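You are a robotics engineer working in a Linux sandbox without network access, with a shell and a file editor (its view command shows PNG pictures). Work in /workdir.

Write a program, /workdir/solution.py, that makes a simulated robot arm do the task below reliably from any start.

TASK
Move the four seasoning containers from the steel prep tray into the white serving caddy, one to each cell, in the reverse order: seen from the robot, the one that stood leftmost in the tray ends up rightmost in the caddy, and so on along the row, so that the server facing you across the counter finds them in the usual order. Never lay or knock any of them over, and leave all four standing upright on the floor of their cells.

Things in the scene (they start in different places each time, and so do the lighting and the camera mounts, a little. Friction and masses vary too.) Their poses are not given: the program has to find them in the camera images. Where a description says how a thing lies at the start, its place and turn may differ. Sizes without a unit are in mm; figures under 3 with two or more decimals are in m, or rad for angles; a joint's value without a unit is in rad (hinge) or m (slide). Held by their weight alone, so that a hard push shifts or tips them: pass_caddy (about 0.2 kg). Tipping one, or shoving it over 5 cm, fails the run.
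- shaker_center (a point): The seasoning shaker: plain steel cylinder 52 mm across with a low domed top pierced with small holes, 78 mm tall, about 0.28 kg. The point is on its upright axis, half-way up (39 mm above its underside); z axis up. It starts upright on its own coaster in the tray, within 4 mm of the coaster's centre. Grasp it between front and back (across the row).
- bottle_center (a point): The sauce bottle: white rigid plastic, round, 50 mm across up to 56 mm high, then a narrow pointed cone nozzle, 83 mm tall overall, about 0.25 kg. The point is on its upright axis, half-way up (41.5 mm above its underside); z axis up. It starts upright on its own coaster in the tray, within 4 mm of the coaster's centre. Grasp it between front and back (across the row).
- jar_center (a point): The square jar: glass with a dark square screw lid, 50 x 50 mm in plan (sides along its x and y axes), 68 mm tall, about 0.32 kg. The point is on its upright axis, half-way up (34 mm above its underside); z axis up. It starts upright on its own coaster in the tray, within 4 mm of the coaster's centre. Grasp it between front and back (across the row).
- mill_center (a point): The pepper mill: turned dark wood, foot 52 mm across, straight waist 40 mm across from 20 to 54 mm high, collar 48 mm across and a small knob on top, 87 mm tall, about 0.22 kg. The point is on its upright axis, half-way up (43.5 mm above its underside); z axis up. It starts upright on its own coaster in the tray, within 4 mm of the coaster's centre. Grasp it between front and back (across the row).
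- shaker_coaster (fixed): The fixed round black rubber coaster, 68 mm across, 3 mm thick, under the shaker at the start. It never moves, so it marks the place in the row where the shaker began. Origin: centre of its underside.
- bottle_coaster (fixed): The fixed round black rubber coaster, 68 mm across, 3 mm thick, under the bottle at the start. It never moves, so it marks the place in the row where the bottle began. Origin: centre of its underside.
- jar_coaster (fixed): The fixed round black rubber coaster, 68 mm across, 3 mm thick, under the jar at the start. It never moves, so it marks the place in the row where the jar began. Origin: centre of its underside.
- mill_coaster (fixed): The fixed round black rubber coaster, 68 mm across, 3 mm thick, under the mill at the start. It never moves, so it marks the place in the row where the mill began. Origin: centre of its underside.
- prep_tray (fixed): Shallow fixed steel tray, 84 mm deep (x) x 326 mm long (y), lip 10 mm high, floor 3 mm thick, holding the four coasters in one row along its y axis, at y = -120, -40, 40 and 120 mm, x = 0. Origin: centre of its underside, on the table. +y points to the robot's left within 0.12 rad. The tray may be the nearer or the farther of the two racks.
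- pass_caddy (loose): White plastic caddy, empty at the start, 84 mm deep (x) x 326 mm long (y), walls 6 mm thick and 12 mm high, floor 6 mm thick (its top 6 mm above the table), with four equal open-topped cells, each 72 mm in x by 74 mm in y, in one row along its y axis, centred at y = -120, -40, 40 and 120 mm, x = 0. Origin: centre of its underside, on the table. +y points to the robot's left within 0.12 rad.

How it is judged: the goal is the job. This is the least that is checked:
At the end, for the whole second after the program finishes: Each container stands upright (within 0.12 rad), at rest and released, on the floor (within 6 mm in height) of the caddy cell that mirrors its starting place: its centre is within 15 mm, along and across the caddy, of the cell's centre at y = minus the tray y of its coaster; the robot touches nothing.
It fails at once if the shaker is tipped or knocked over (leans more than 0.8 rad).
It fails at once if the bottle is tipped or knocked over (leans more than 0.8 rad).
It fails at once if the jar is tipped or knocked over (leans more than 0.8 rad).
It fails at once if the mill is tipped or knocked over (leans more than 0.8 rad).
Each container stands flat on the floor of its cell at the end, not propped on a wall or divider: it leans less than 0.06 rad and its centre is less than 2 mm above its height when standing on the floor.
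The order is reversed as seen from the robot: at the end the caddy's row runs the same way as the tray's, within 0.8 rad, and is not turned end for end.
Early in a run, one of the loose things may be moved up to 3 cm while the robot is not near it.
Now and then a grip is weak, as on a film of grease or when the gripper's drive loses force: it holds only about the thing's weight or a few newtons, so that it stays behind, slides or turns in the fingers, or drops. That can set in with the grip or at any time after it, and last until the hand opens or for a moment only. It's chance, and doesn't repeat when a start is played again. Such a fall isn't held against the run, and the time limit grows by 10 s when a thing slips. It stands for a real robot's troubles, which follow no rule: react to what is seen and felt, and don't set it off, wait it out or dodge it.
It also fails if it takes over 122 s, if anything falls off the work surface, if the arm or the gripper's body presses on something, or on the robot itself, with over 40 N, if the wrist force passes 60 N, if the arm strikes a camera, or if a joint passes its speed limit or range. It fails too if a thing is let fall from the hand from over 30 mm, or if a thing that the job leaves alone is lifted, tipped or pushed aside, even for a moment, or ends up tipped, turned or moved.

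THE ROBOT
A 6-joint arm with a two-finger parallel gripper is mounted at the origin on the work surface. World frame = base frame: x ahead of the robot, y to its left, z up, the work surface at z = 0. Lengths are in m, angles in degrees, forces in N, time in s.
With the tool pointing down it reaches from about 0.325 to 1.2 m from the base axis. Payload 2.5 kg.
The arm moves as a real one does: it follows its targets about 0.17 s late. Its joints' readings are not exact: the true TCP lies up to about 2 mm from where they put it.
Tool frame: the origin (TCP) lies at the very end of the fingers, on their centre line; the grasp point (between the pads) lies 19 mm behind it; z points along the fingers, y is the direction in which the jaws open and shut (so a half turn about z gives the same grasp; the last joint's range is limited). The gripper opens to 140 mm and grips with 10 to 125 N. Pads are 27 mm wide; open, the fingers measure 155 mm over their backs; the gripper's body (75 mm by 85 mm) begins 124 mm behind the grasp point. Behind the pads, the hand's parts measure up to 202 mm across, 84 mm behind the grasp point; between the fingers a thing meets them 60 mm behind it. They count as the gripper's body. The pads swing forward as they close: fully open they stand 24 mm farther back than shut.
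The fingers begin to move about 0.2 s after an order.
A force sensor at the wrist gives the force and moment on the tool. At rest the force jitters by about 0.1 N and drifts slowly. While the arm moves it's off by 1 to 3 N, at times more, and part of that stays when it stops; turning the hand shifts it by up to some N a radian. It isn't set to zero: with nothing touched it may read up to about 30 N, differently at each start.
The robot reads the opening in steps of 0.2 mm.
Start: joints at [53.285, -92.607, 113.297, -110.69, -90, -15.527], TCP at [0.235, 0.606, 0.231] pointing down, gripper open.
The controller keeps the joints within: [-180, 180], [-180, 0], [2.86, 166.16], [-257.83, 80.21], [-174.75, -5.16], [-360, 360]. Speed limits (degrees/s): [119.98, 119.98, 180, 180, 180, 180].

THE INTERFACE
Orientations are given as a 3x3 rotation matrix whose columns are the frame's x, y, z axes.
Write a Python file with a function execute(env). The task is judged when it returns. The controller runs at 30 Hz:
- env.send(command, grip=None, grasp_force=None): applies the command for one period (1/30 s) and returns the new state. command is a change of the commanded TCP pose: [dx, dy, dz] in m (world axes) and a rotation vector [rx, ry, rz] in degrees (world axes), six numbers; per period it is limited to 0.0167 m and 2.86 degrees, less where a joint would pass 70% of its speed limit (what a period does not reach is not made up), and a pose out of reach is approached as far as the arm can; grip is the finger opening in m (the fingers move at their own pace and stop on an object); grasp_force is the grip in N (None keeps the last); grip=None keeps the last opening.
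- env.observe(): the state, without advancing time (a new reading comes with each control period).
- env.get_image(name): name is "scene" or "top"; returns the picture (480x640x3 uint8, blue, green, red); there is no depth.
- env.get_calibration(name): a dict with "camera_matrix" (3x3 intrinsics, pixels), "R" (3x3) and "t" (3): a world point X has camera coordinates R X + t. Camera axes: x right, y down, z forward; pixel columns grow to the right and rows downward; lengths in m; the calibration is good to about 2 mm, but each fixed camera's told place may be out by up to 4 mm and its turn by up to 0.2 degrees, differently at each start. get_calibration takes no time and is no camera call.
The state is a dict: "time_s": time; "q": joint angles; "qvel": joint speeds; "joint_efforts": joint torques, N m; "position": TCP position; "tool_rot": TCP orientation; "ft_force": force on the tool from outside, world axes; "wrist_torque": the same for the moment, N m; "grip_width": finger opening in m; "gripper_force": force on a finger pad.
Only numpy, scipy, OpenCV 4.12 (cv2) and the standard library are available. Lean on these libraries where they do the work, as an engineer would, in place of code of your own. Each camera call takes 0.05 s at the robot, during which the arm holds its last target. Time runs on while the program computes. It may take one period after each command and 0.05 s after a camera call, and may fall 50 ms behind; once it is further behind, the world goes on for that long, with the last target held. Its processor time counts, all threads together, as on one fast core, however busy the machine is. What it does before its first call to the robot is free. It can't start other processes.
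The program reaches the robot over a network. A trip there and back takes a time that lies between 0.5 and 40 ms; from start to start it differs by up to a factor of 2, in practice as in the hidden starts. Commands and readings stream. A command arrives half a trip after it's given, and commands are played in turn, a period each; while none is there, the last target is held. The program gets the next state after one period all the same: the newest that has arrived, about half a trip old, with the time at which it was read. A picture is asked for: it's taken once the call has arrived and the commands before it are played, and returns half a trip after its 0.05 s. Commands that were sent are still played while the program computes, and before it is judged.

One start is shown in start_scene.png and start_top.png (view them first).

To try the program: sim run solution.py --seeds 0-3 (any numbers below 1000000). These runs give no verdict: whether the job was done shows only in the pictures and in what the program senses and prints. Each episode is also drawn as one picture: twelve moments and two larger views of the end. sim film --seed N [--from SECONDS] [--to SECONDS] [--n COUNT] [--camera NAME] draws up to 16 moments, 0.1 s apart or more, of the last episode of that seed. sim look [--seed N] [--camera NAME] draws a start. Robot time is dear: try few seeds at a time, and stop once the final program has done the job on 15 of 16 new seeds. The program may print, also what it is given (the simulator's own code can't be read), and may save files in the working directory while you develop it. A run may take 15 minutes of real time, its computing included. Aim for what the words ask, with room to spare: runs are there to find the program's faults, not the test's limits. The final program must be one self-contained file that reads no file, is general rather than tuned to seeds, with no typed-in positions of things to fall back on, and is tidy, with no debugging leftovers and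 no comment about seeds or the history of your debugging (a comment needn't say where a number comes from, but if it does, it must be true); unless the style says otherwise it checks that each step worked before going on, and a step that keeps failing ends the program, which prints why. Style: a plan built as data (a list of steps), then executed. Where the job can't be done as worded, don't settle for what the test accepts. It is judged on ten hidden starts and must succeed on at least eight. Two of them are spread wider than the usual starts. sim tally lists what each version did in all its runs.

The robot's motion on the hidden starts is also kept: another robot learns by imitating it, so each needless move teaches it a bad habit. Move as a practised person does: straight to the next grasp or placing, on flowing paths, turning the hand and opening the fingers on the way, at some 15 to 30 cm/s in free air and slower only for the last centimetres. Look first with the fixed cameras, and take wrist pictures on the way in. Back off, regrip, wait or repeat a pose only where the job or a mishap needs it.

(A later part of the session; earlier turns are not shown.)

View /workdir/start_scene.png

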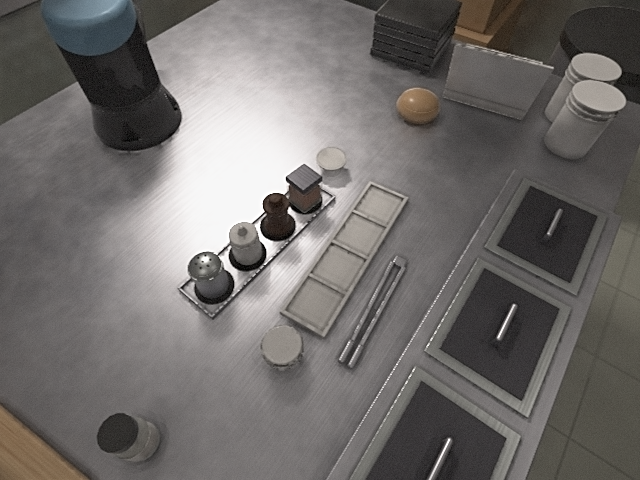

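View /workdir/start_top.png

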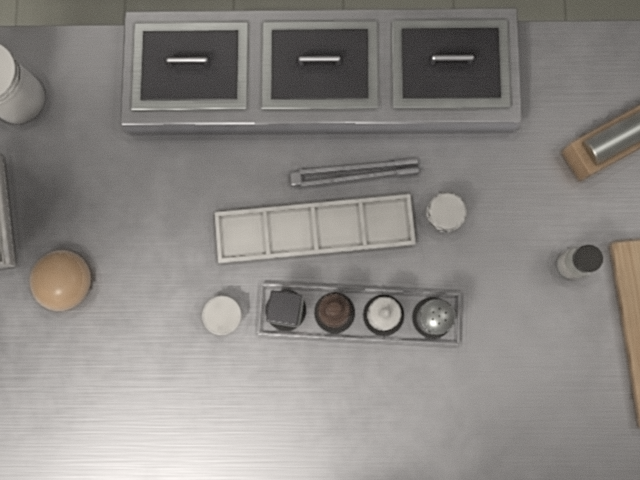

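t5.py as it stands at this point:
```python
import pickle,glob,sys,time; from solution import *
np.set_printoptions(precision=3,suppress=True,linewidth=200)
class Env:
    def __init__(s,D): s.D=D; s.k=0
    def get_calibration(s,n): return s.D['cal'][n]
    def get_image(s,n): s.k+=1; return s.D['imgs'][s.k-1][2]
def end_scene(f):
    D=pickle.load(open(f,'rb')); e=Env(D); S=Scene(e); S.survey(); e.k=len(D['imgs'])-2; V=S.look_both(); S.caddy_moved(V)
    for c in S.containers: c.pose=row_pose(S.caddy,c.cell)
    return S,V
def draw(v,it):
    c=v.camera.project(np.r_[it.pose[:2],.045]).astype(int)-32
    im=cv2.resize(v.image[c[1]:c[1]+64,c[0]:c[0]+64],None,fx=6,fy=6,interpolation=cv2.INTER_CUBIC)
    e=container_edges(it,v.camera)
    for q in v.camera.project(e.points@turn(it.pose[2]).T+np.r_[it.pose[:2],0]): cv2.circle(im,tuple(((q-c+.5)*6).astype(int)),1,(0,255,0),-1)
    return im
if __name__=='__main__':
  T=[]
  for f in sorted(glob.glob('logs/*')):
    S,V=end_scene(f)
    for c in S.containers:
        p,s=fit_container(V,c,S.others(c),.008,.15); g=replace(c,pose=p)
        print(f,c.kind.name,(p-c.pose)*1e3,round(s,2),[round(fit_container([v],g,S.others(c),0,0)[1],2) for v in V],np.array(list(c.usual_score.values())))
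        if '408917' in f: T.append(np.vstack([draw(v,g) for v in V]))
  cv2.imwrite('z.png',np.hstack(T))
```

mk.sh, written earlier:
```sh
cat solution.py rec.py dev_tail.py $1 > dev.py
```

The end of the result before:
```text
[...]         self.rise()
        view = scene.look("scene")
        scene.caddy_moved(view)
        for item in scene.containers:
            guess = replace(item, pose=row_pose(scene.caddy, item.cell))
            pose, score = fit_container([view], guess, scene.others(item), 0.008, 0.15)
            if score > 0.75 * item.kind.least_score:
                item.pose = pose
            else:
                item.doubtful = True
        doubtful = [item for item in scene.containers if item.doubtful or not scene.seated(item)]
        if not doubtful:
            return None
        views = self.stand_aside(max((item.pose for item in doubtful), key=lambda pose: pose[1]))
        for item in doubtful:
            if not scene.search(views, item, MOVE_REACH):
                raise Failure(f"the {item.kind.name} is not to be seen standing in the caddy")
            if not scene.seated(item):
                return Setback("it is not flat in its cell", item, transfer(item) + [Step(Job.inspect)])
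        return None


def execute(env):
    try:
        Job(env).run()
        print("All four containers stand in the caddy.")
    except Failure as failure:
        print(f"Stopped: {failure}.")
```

```bash
cd /workdir; cat > ends.py <<'E'
import sys,glob,cv2,numpy as np,os
T=[]
for s in range(int(sys.argv[1]),int(sys.argv[2])+1):
    f=max(glob.glob('pics/film_*_%d.png'%s),key=os.path.getmtime); im=cv2.imread(f)
    a=cv2.resize(im[40:190,70:260],(380,300),interpolation=cv2.INTER_CUBIC); b=cv2.resize(im[675+80:675+380,600+140:600+520],(570,450),interpolation=cv2.INTER_CUBIC)
    t=np.zeros((450,950,3),np.uint8); t[:300,:380]=a; t[:,380:]=b; t=cv2.convertScaleAbs(t,alpha=1.25); cv2.putText(t,'%d start | end'%s,(20,380),0,1,(0,255,255),2); T.append(t)
cv2.imwrite('z.png',np.vstack([np.hstack(T[i:i+2]) for i in range(0,len(T),2)]))
E
sim run solution.py --seeds 1000-1007 | grep -v drawn; python3 ends.py 1000 1007
```

View /workdir/z.png

```text
seed 1000: ran (26.68 s, 0.08 s of it while the program computed)
  peaks (forces smoothed over 0.04 s; joint_speed as a share of its limit): {'wrist_N': 19.03, 'joint_speed': 0.25}
  printed:
    All four containers stand in the caddy.
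seed 1001: ran (26.42 s, 0.09 s of it while the program computed)
  peaks (forces smoothed over 0.04 s; joint_speed as a share of its limit): {'wrist_N': 16.49, 'joint_speed': 0.33}
  printed:
    All four containers stand in the caddy.
seed 1002: ran (25.97 s, 0.09 s of it while the program computed)
  peaks (forces smoothed over 0.04 s; joint_speed as a share of its limit): {'wrist_N': 16.82, 'joint_speed': 0.28}
  printed:
    All four containers stand in the caddy.
seed 1003: ran (28.45 s, 0.09 s of it while the program computed)
  peaks (forces smoothed over 0.04 s; joint_speed as a share of its limit): {'wrist_N': 20.31, 'joint_speed': 0.27}
  printed:
    bottle: it slipped out of the fingers
    jar: the caddy has been moved
    All four containers stand in the caddy.
seed 1004: ran (38.23 s, 0.22 s of it while the program computed)
  peaks (forces smoothed over 0.04 s; joint_speed as a share of its limit): {'wrist_N': 11.25, 'joint_speed': 0.29}
  printed:
    shaker: it slipped out of the fingers
    bottle: it slipped out of the fingers
    All four containers stand in the caddy.
seed 1005: ran (26.72 s, 0.08 s of it while the program computed)
  peaks (forces smoothed over 0.04 s; joint_speed as a share of its limit): {'wrist_N': 18.78, 'joint_speed': 0.3}
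  printed:
    All four containers stand in the caddy.
seed 1006: ran (27.76 s, 0.21 s of it while the program computed)
  peaks (forces smoothed over 0.04 s; joint_speed as a share of its limit): {'wrist_N': 20.44, 'joint_speed': 0.3}
  printed:
    All four containers stand in the caddy.
seed 1007: ran (24.97 s, 0.08 s of it while the program computed)
  peaks (forces smoothed over 0.04 s; joint_speed as a share of its limit): {'wrist_N': 18.6, 'joint_speed': 0.28}
  printed:
    All four containers stand in the caddy.
8 run
```

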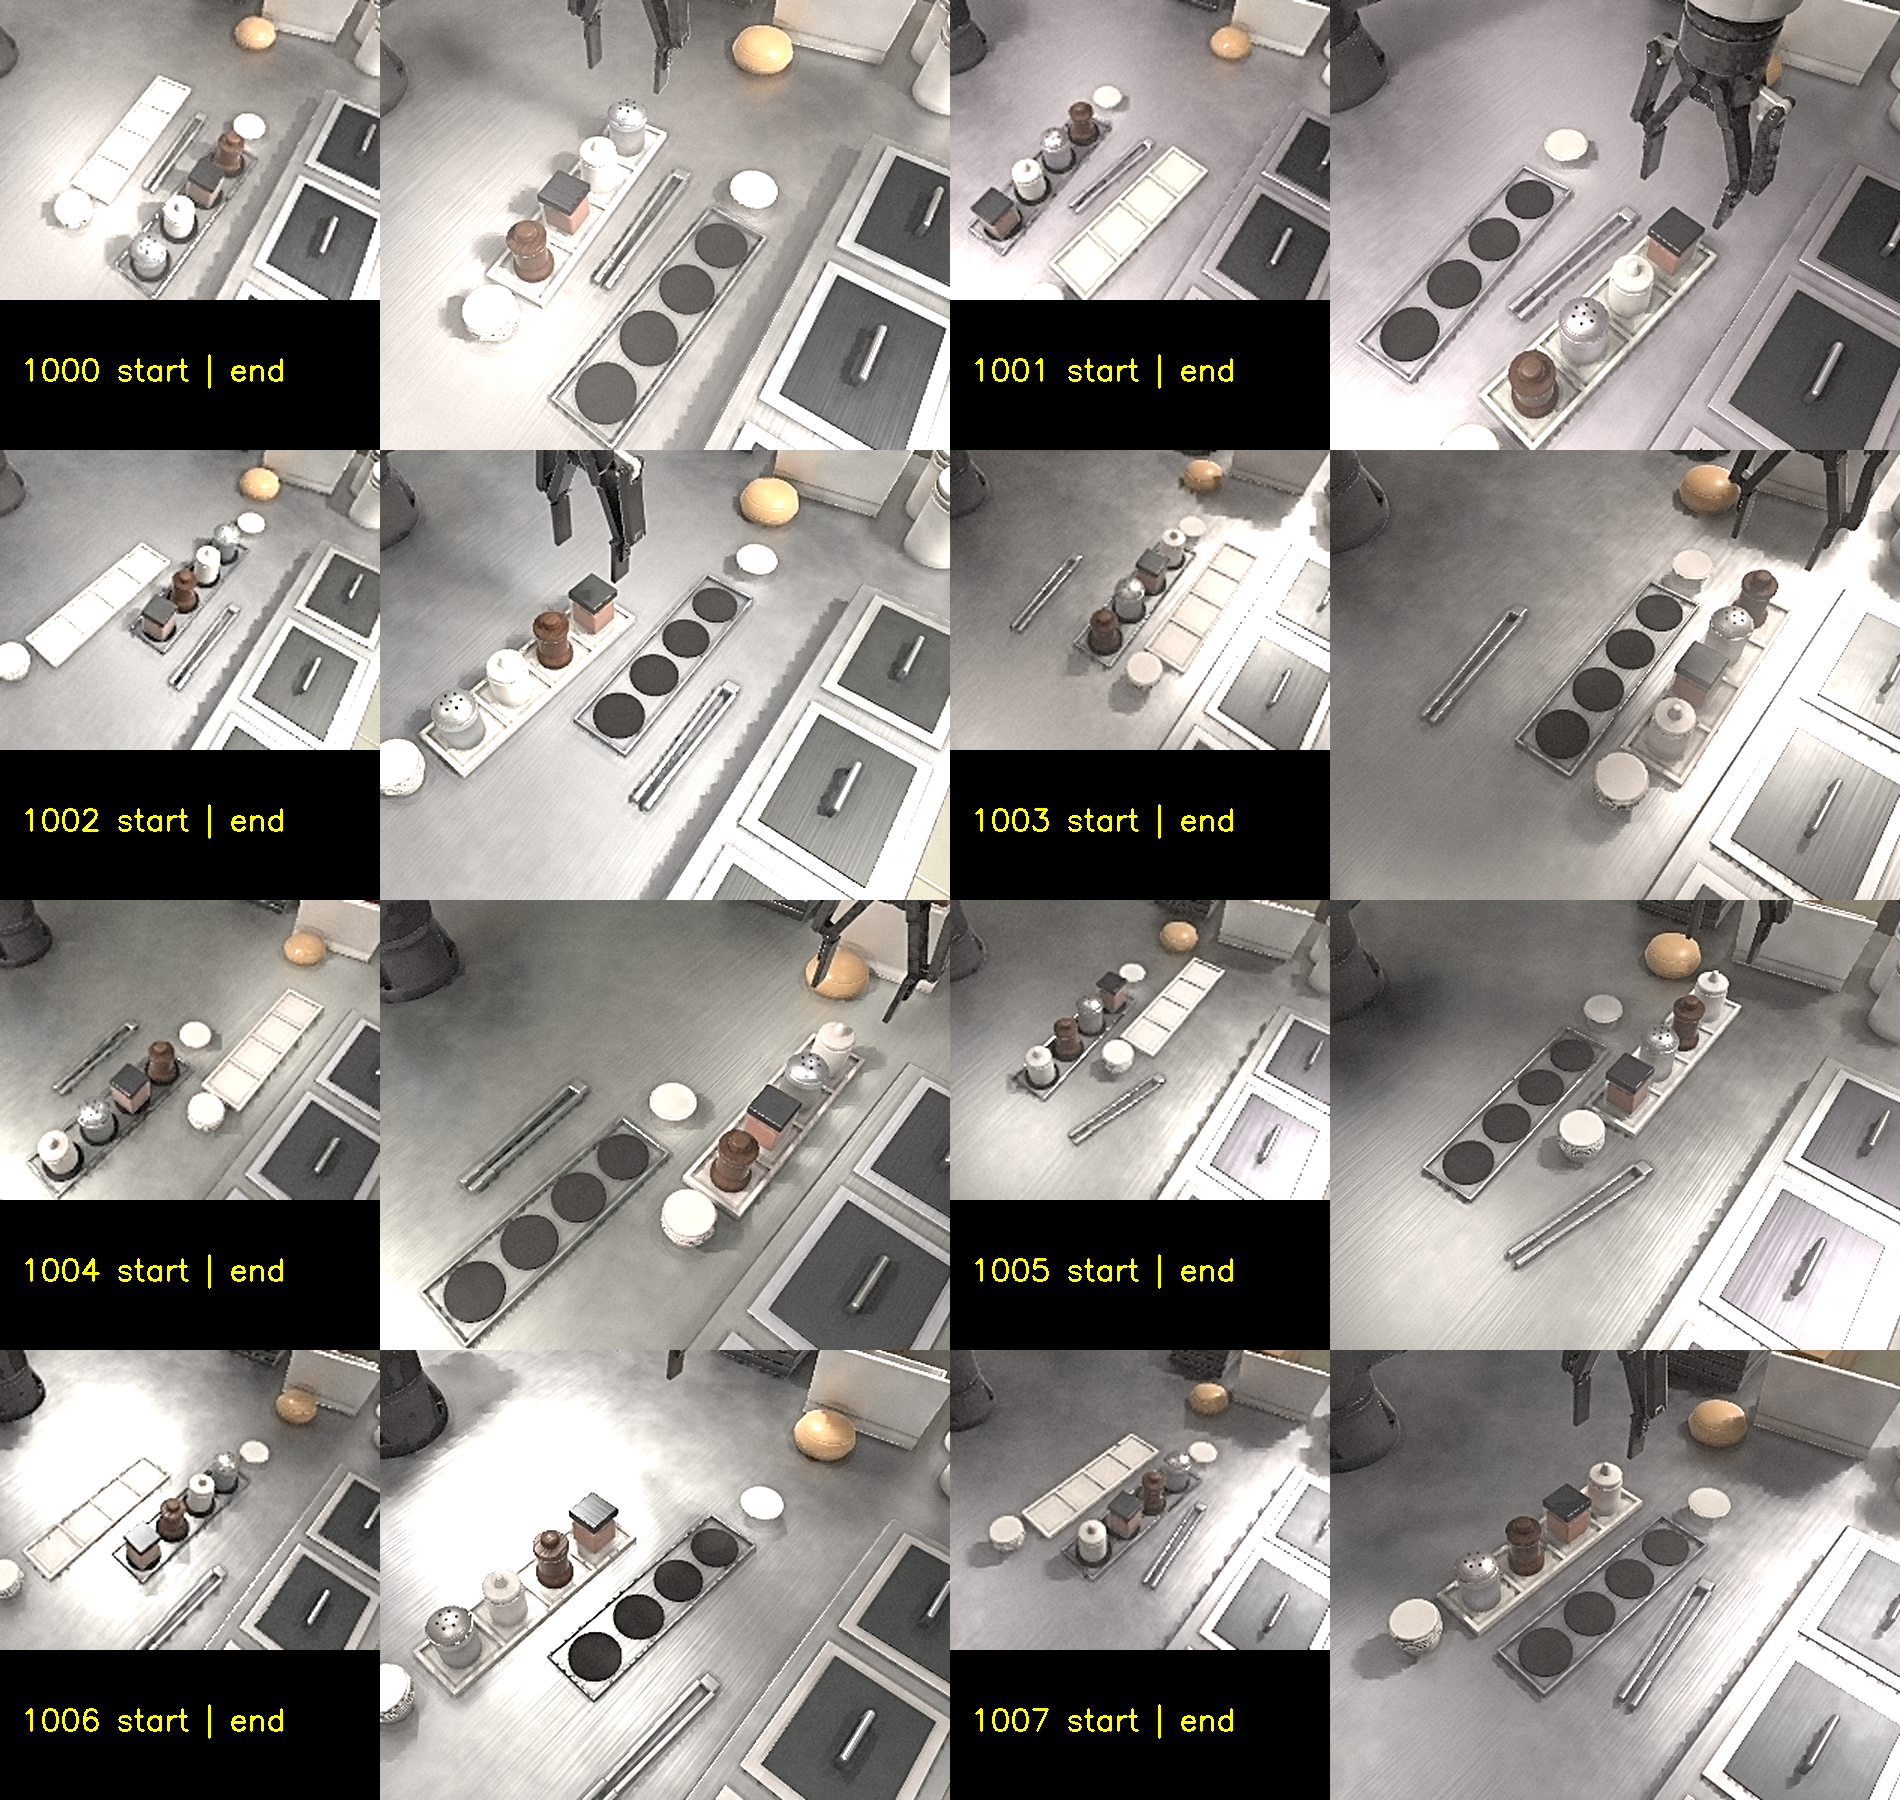

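```bash
cd /workdir; sh mk.sh; sim run dev.py --seeds 1003,1004,1006 | grep -v drawn
```

```text
seed 1003: ran (31.73 s, 1.01 s of it while the program computed)
  peaks (forces smoothed over 0.04 s; joint_speed as a share of its limit): {'wrist_N': 12.6, 'joint_speed': 0.27}
  printed:
    jar: the caddy has been moved
    shaker: it slipped out of the fingers
    DONE 28.5
    b0.96 S0.39 j1.01 s0.98 m1.00 S0.12 UNSEEN T0.27 halt@6.5 -0.0| s1.02 m1.02 j1.03 S0.33 s0.96 m1.02 S0.18 MOVED@10.1 [-0.0095 -0.0005  0.004 ] S0.18 UNSEEN T0.09 UNSEEN halt@11.9 -0.1| s0.98 m1.03 s1.00 S0.29 m1.00 halt@14.9SLID 49.0| m1.03 s1.01 s1.00 S0.29 m0.95 S0.22 halt@19.3 8.3| m1.05 m1.02 S0.25 S0.22 halt@25.5 0.0| S0.25 S0.24 SEARCH@28.5 shaker True [0.6629 0.1401 0.024 ] z0.006 [-0. -0.]
    CHECK bottle (8.0 1.5) jar (-1.0 1.0) shaker (1.5 -1.0) mill (0.0 0.0)
    LOG /workdir/logs/216481_17946.pkl
seed 1004: ran (32.82 s, 0.83 s of it while the program computed)
  peaks (forces smoothed over 0.04 s; joint_speed as a share of its limit): {'wrist_N': 11.73, 'joint_speed': 0.29}
  printed:
    DONE 28.3
    m1.01 S0.64 j1.02 s1.02 b1.00 S0.35 halt@6.6 -0.0| j1.01 s1.03 b1.00 j0.99 S0.60 s1.04 b1.01 S0.42 halt@12.3 -0.1| s0.99 b1.00 s1.02 S0.51 b1.01 S0.41 halt@19.1 -0.1| b1.00 b0.94 S0.47 S0.46 halt@27.2 -0.0| S0.46
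    CHECK mill (0.5 0.0) jar (1.0 -0.5) shaker (1.0 -2.5) bottle (2.0 1.5)
    LOG /workdir/logs/415111_17935.pkl
seed 1006: ran (30.9 s, 0.73 s of it while the program computed)
  peaks (forces smoothed over 0.04 s; joint_speed as a share of its limit): {'wrist_N': 17.85, 'joint_speed': 0.32}
  printed:
    jar: it slipped out of the fingers
    DONE 27.1
    s1.32 S0.50 b0.86 m0.96 j0.98 S0.45 halt@7.3 0.0| b0.88 m0.95 j0.99 b0.82 S0.46 m0.99 j0.98 S0.40 halt@13.2 0.0| m0.96 j0.98 m0.92 S0.39 j0.98 S0.32 halt@18.2 0.1| j0.99 j0.94 S0.26 halt@21.2SLID 48.9| j0.90 j0.93 S0.26 S0.34 halt@26.0 0.0| S0.36
    CHECK shaker (-0.5 -1.0) bottle (-3.0 -1.5) mill (-0.5 0.0) jar (-0.5 -0.5)
    LOG /workdir/logs/592931_17940.pkl
3 run
```

```bash
cd /workdir; python3 - <<'E'
from t5 import *
np.set_printoptions(precision=4)
D=pickle.load(open(glob.glob('logs/216481*')[0],'rb')); S=Scene(Env(D)); 
V=[View(S.cameras[n],D['imgs'][i][2]) for i,n in enumerate(('top','scene'))]
a,s=fit_rack([(V[0],CADDY_EDGES)],search_rack(V[0],CADDY_EDGES),.003); print(a,s,fit_rack([(V[1],CADDY_EDGES)],a,.018))
S.survey(); c0=S.caddy.copy(); S.containers=[]; T=[]
for st,n,im in D['imgs']:
    v=View(S.cameras[n],im); p,s=fit_rack([(v,CADDY_EDGES)],c0,.036,.06); print(round(st['time_s'],1),n,p-c0,round(s,2))
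for k in (0,1,3,len(D['imgs'])-2,len(D['imgs'])-1,9):
    st,n,im=D['imgs'][k]; cam=S.cameras[n]; c=cam.project(np.r_[c0[:2],0]).astype(int)-110; z=cv2.resize(im[c[1]:c[1]+220,c[0]:c[0]+220],None,fx=3,fy=3,interpolation=cv2.INTER_CUBIC)
    for q in cam.project(CADDY_EDGES.points@turn(c0[2]).T+np.r_[c0[:2],0]): cv2.circle(z,tuple(((q-c+.5)*3).astype(int)),1,(0,0,255),-1)
    T.append(z)
cv2.imwrite('z.png',np.vstack([np.hstack(T[:3]),np.hstack(T[3:])]))
np.set_printoptions(precision=1)
for k,t in(('216481',14.9),('592931',21.2)):
  D=pickle.load(open(glob.glob('logs/%s*'%k)[0],'rb')); L=D['log']; f0=L[0]['ft_force']
  for l in L:
    if t-.75<l['time_s']<t+.1: print(round(l['time_s'],2),l['position']*1e3,l['ft_force']-f0,round(l['grip_width']*1e3,1),round(l['gripper_force'],1))
E
```

View /workdir/z.png

```text
[0.6723 0.1021 0.022 ] 0.651123583316803 (array([0.6703, 0.1001, 0.018 ]), 0.38991475105285645)
0.1 top [0.    0.    0.004] 0.65
0.1 scene [0. 0. 0.] 0.39
2.5 scene [0.     0.0005 0.    ] 0.39
3.2 scene [0. 0. 0.] 0.39
5.3 scene [ 0.0095  0.     -0.004 ] 0.15
5.3 top [0.0005 0.0005 0.004 ] 0.27
6.6 scene [ 0.0095 -0.0005  0.022 ] 0.19
8.0 scene [-0.0095  0.      0.008 ] 0.33
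8.6 scene [0.     0.0005 0.    ] 0.33
10.2 scene [-0.0095  0.      0.008 ] 0.25
10.8 scene [0.    0.001 0.008] 0.19
10.8 top [ 0.001 -0.001  0.004] 0.21
12.1 scene [0.009  0.0015 0.004 ] 0.19
13.4 scene [-0.0095  0.      0.008 ] 0.29
14.1 scene [-0.01    0.0005  0.004 ] 0.29
15.1 scene [-0.01    0.0005  0.004 ] 0.29
15.8 scene [-0.01    0.0005  0.004 ] 0.29
16.1 scene [-0.01    0.0005  0.008 ] 0.29
16.8 scene [-0.01    0.0005  0.004 ] 0.29
18.7 scene [-0.01    0.0005  0.008 ] 0.23
19.4 scene [-0.01    0.0005  0.01  ] 0.21
21.1 scene [-0.0105  0.001   0.012 ] 0.26
21.8 scene [-0.011  0.001  0.008] 0.25
24.4 scene [-0.0105 -0.0155  0.008 ] 0.25
25.6 scene [ 0.003   0.0005 -0.024 ] 0.21
26.6 scene [-0.01  -0.017  0.008] 0.26
28.5 top [0.    0.    0.008] 0.64
28.6 scene [-0.011  0.001  0.012] 0.25
29.6 top [0.    0.    0.008] 0.64
29.7 scene [-0.011  0.001  0.012] 0.25
14.17 [558.7  -5.2  28.7] [-0.1  0.2 -0.4] 90.0 0.0
14.2 [558.7  -5.2  28.5] [-0.1  0.2 -0.2] 87.7 0.0
14.23 [558.7  -5.2  28.3] [-0.1  0.1 -0.3] 80.2 0.0
14.27 [558.7  -5.3  28.2] [ 0.2  0.1 -0.1] 71.9 0.0
14.3 [558.8  -5.3  28.1] [ 0.   0.2 -0.2] 63.4 0.0
14.33 [558.7  -5.3  28.1] [ 0.   0.1 -0. ] 55.2 0.0
14.37 [559.3  -5.4  28.4] [ 2.6 -1.1 -0.7] 51.3 15.8
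14.4 [559.1  -5.3  28.3] [ 1.6 -0.1  2.2] 51.3 16.0
14.43 [559.1  -5.4  28.3] [ 1.3 -0.1  2.3] 51.3 16.1
14.47 [559.1  -5.4  28.3] [ 1.5 -0.1  1.6] 51.3 16.1
14.5 [559.1  -5.3  28.3] [ 1.2 -0.3 -1.8] 51.3 15.8
14.53 [558.8  -5.3  28.4] [-0.1  0.  -2.1] 51.3 15.9
14.57 [558.6  -5.2  29. ] [ 0.2  0.2 -3.2] 51.3 15.6
14.6 [558.4  -5.2  30.2] [ 0.2  0.5 -3.2] 51.3 15.2
14.63 [558.4  -5.1  32. ] [ 0.3  0.1 -3.1] 51.3 14.6
14.67 [558.3  -5.1  34.7] [ 0.1 -0.7 -3.5] 51.3 14.2
14.7 [558.4  -5.1  38.2] [ 0.2 -0.7 -3.4] 51.3 14.2
14.73 [558.4  -5.1  42.6] [-0.5  0.1 -3.5] 51.3 14.2
14.77 [558.4  -5.1  47.9] [-0.4  0.2 -3. ] 51.1 14.1
14.8 [558.5  -5.1  53.7] [-1.3  0.  -2.2] 51.1 14.1
14.83 [558.6  -4.9  59.8] [-0.2 -0.8 -1.8] 50.8 14.1
14.87 [558.8  -4.4  65.9] [-0.2 -0.6 -1.1] 50.4 14.1
14.9 [558.9  -3.6  71.8] [-4.5 -0.1 13.2] 45.6 14.1
14.93 [559.3  -2.3  77.3] [1.2 0.8 1.7] 42.4 0.0
14.97 [559.4  -0.2  82. ] [-0.3 -0.8  0.7] 42.1 0.0
20.47 [ 561.9 -100.6   28.4] [ 0.2 -0.2 -0.1] 85.9 0.0
20.5 [ 561.9 -100.6   28.3] [ 0.2 -0.1 -0.2] 78.1 0.0
20.53 [ 561.9 -100.6   28.2] [ 0.4 -0.3 -0.1] 69.8 0.0
20.57 [ 561.9 -100.7   28.1] [ 0.2 -0.3  0.1] 61.4 0.0
20.6 [ 561.9 -100.7   28.1] [ 0.3 -0.2  0. ] 53.1 0.0
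20.63 [ 562.4 -100.8   28.4] [-1.4  1.1 -1.8] 49.9 15.8
20.67 [ 562.3 -100.8   28.2] [ 1.4 -0.6  3.5] 49.9 16.3
20.7 [ 562.3 -100.8   28.3] [ 1.1 -0.4  2.9] 49.9 16.2
20.73 [ 562.3 -100.8   28.3] [ 1.3 -0.4  2. ] 49.9 16.2
20.77 [ 562.2 -100.8   28.3] [ 1.5 -0.7 -1.2] 49.9 15.9
20.8 [ 562.  -100.7   28.5] [ 0.4 -0.  -3.5] 49.9 15.8
20.83 [ 561.8 -100.6   29. ] [ 1.4 -0.3 -2.3] 49.7 16.9
20.87 [ 561.8 -100.6   30.2] [ 1.7 -0.3 -2. ] 49.7 16.3
20.9 [ 561.7 -100.5   32.1] [ 2.2 -0.6 -2.5] 49.7 15.5
20.93 [ 561.7 -100.5   34.8] [ 2.3 -0.7 -2.6] 49.7 14.4
20.97 [ 561.7 -100.5   38.3] [ 1.6 -0.6 -3.1] 49.7 14.0
21.0 [ 561.7 -100.5   42.7] [ 0.9 -0.5 -2.2] 49.5 14.0
21.03 [ 561.7 -100.5   47.9] [ 0.4 -0.3 -1.8] 49.5 14.0
21.07 [ 561.8 -100.5   53.8] [ 0.3 -0.3 -1.4] 49.2 14.0
21.1 [ 561.9 -100.4   60. ] [-1.2 -1.3 -1.6] 49.2 14.0
21.13 [562.  -99.9  66.1] [-0.1 -1.4 -1.5] 49.0 14.0
21.17 [562.1 -99.   71.8] [ 0.7 -0.8 -0.4] 48.3 13.1
21.2 [562.3 -97.6  77.1] [-0.  -0.6  1. ] 41.0 0.0
21.23 [562.4 -95.7  81.9] [-0.1 -1.4  0.6] 40.1 0.0
21.27 [562.3 -93.3  85.8] [-0.2  2.3  2.4] 40.1 0.0
```

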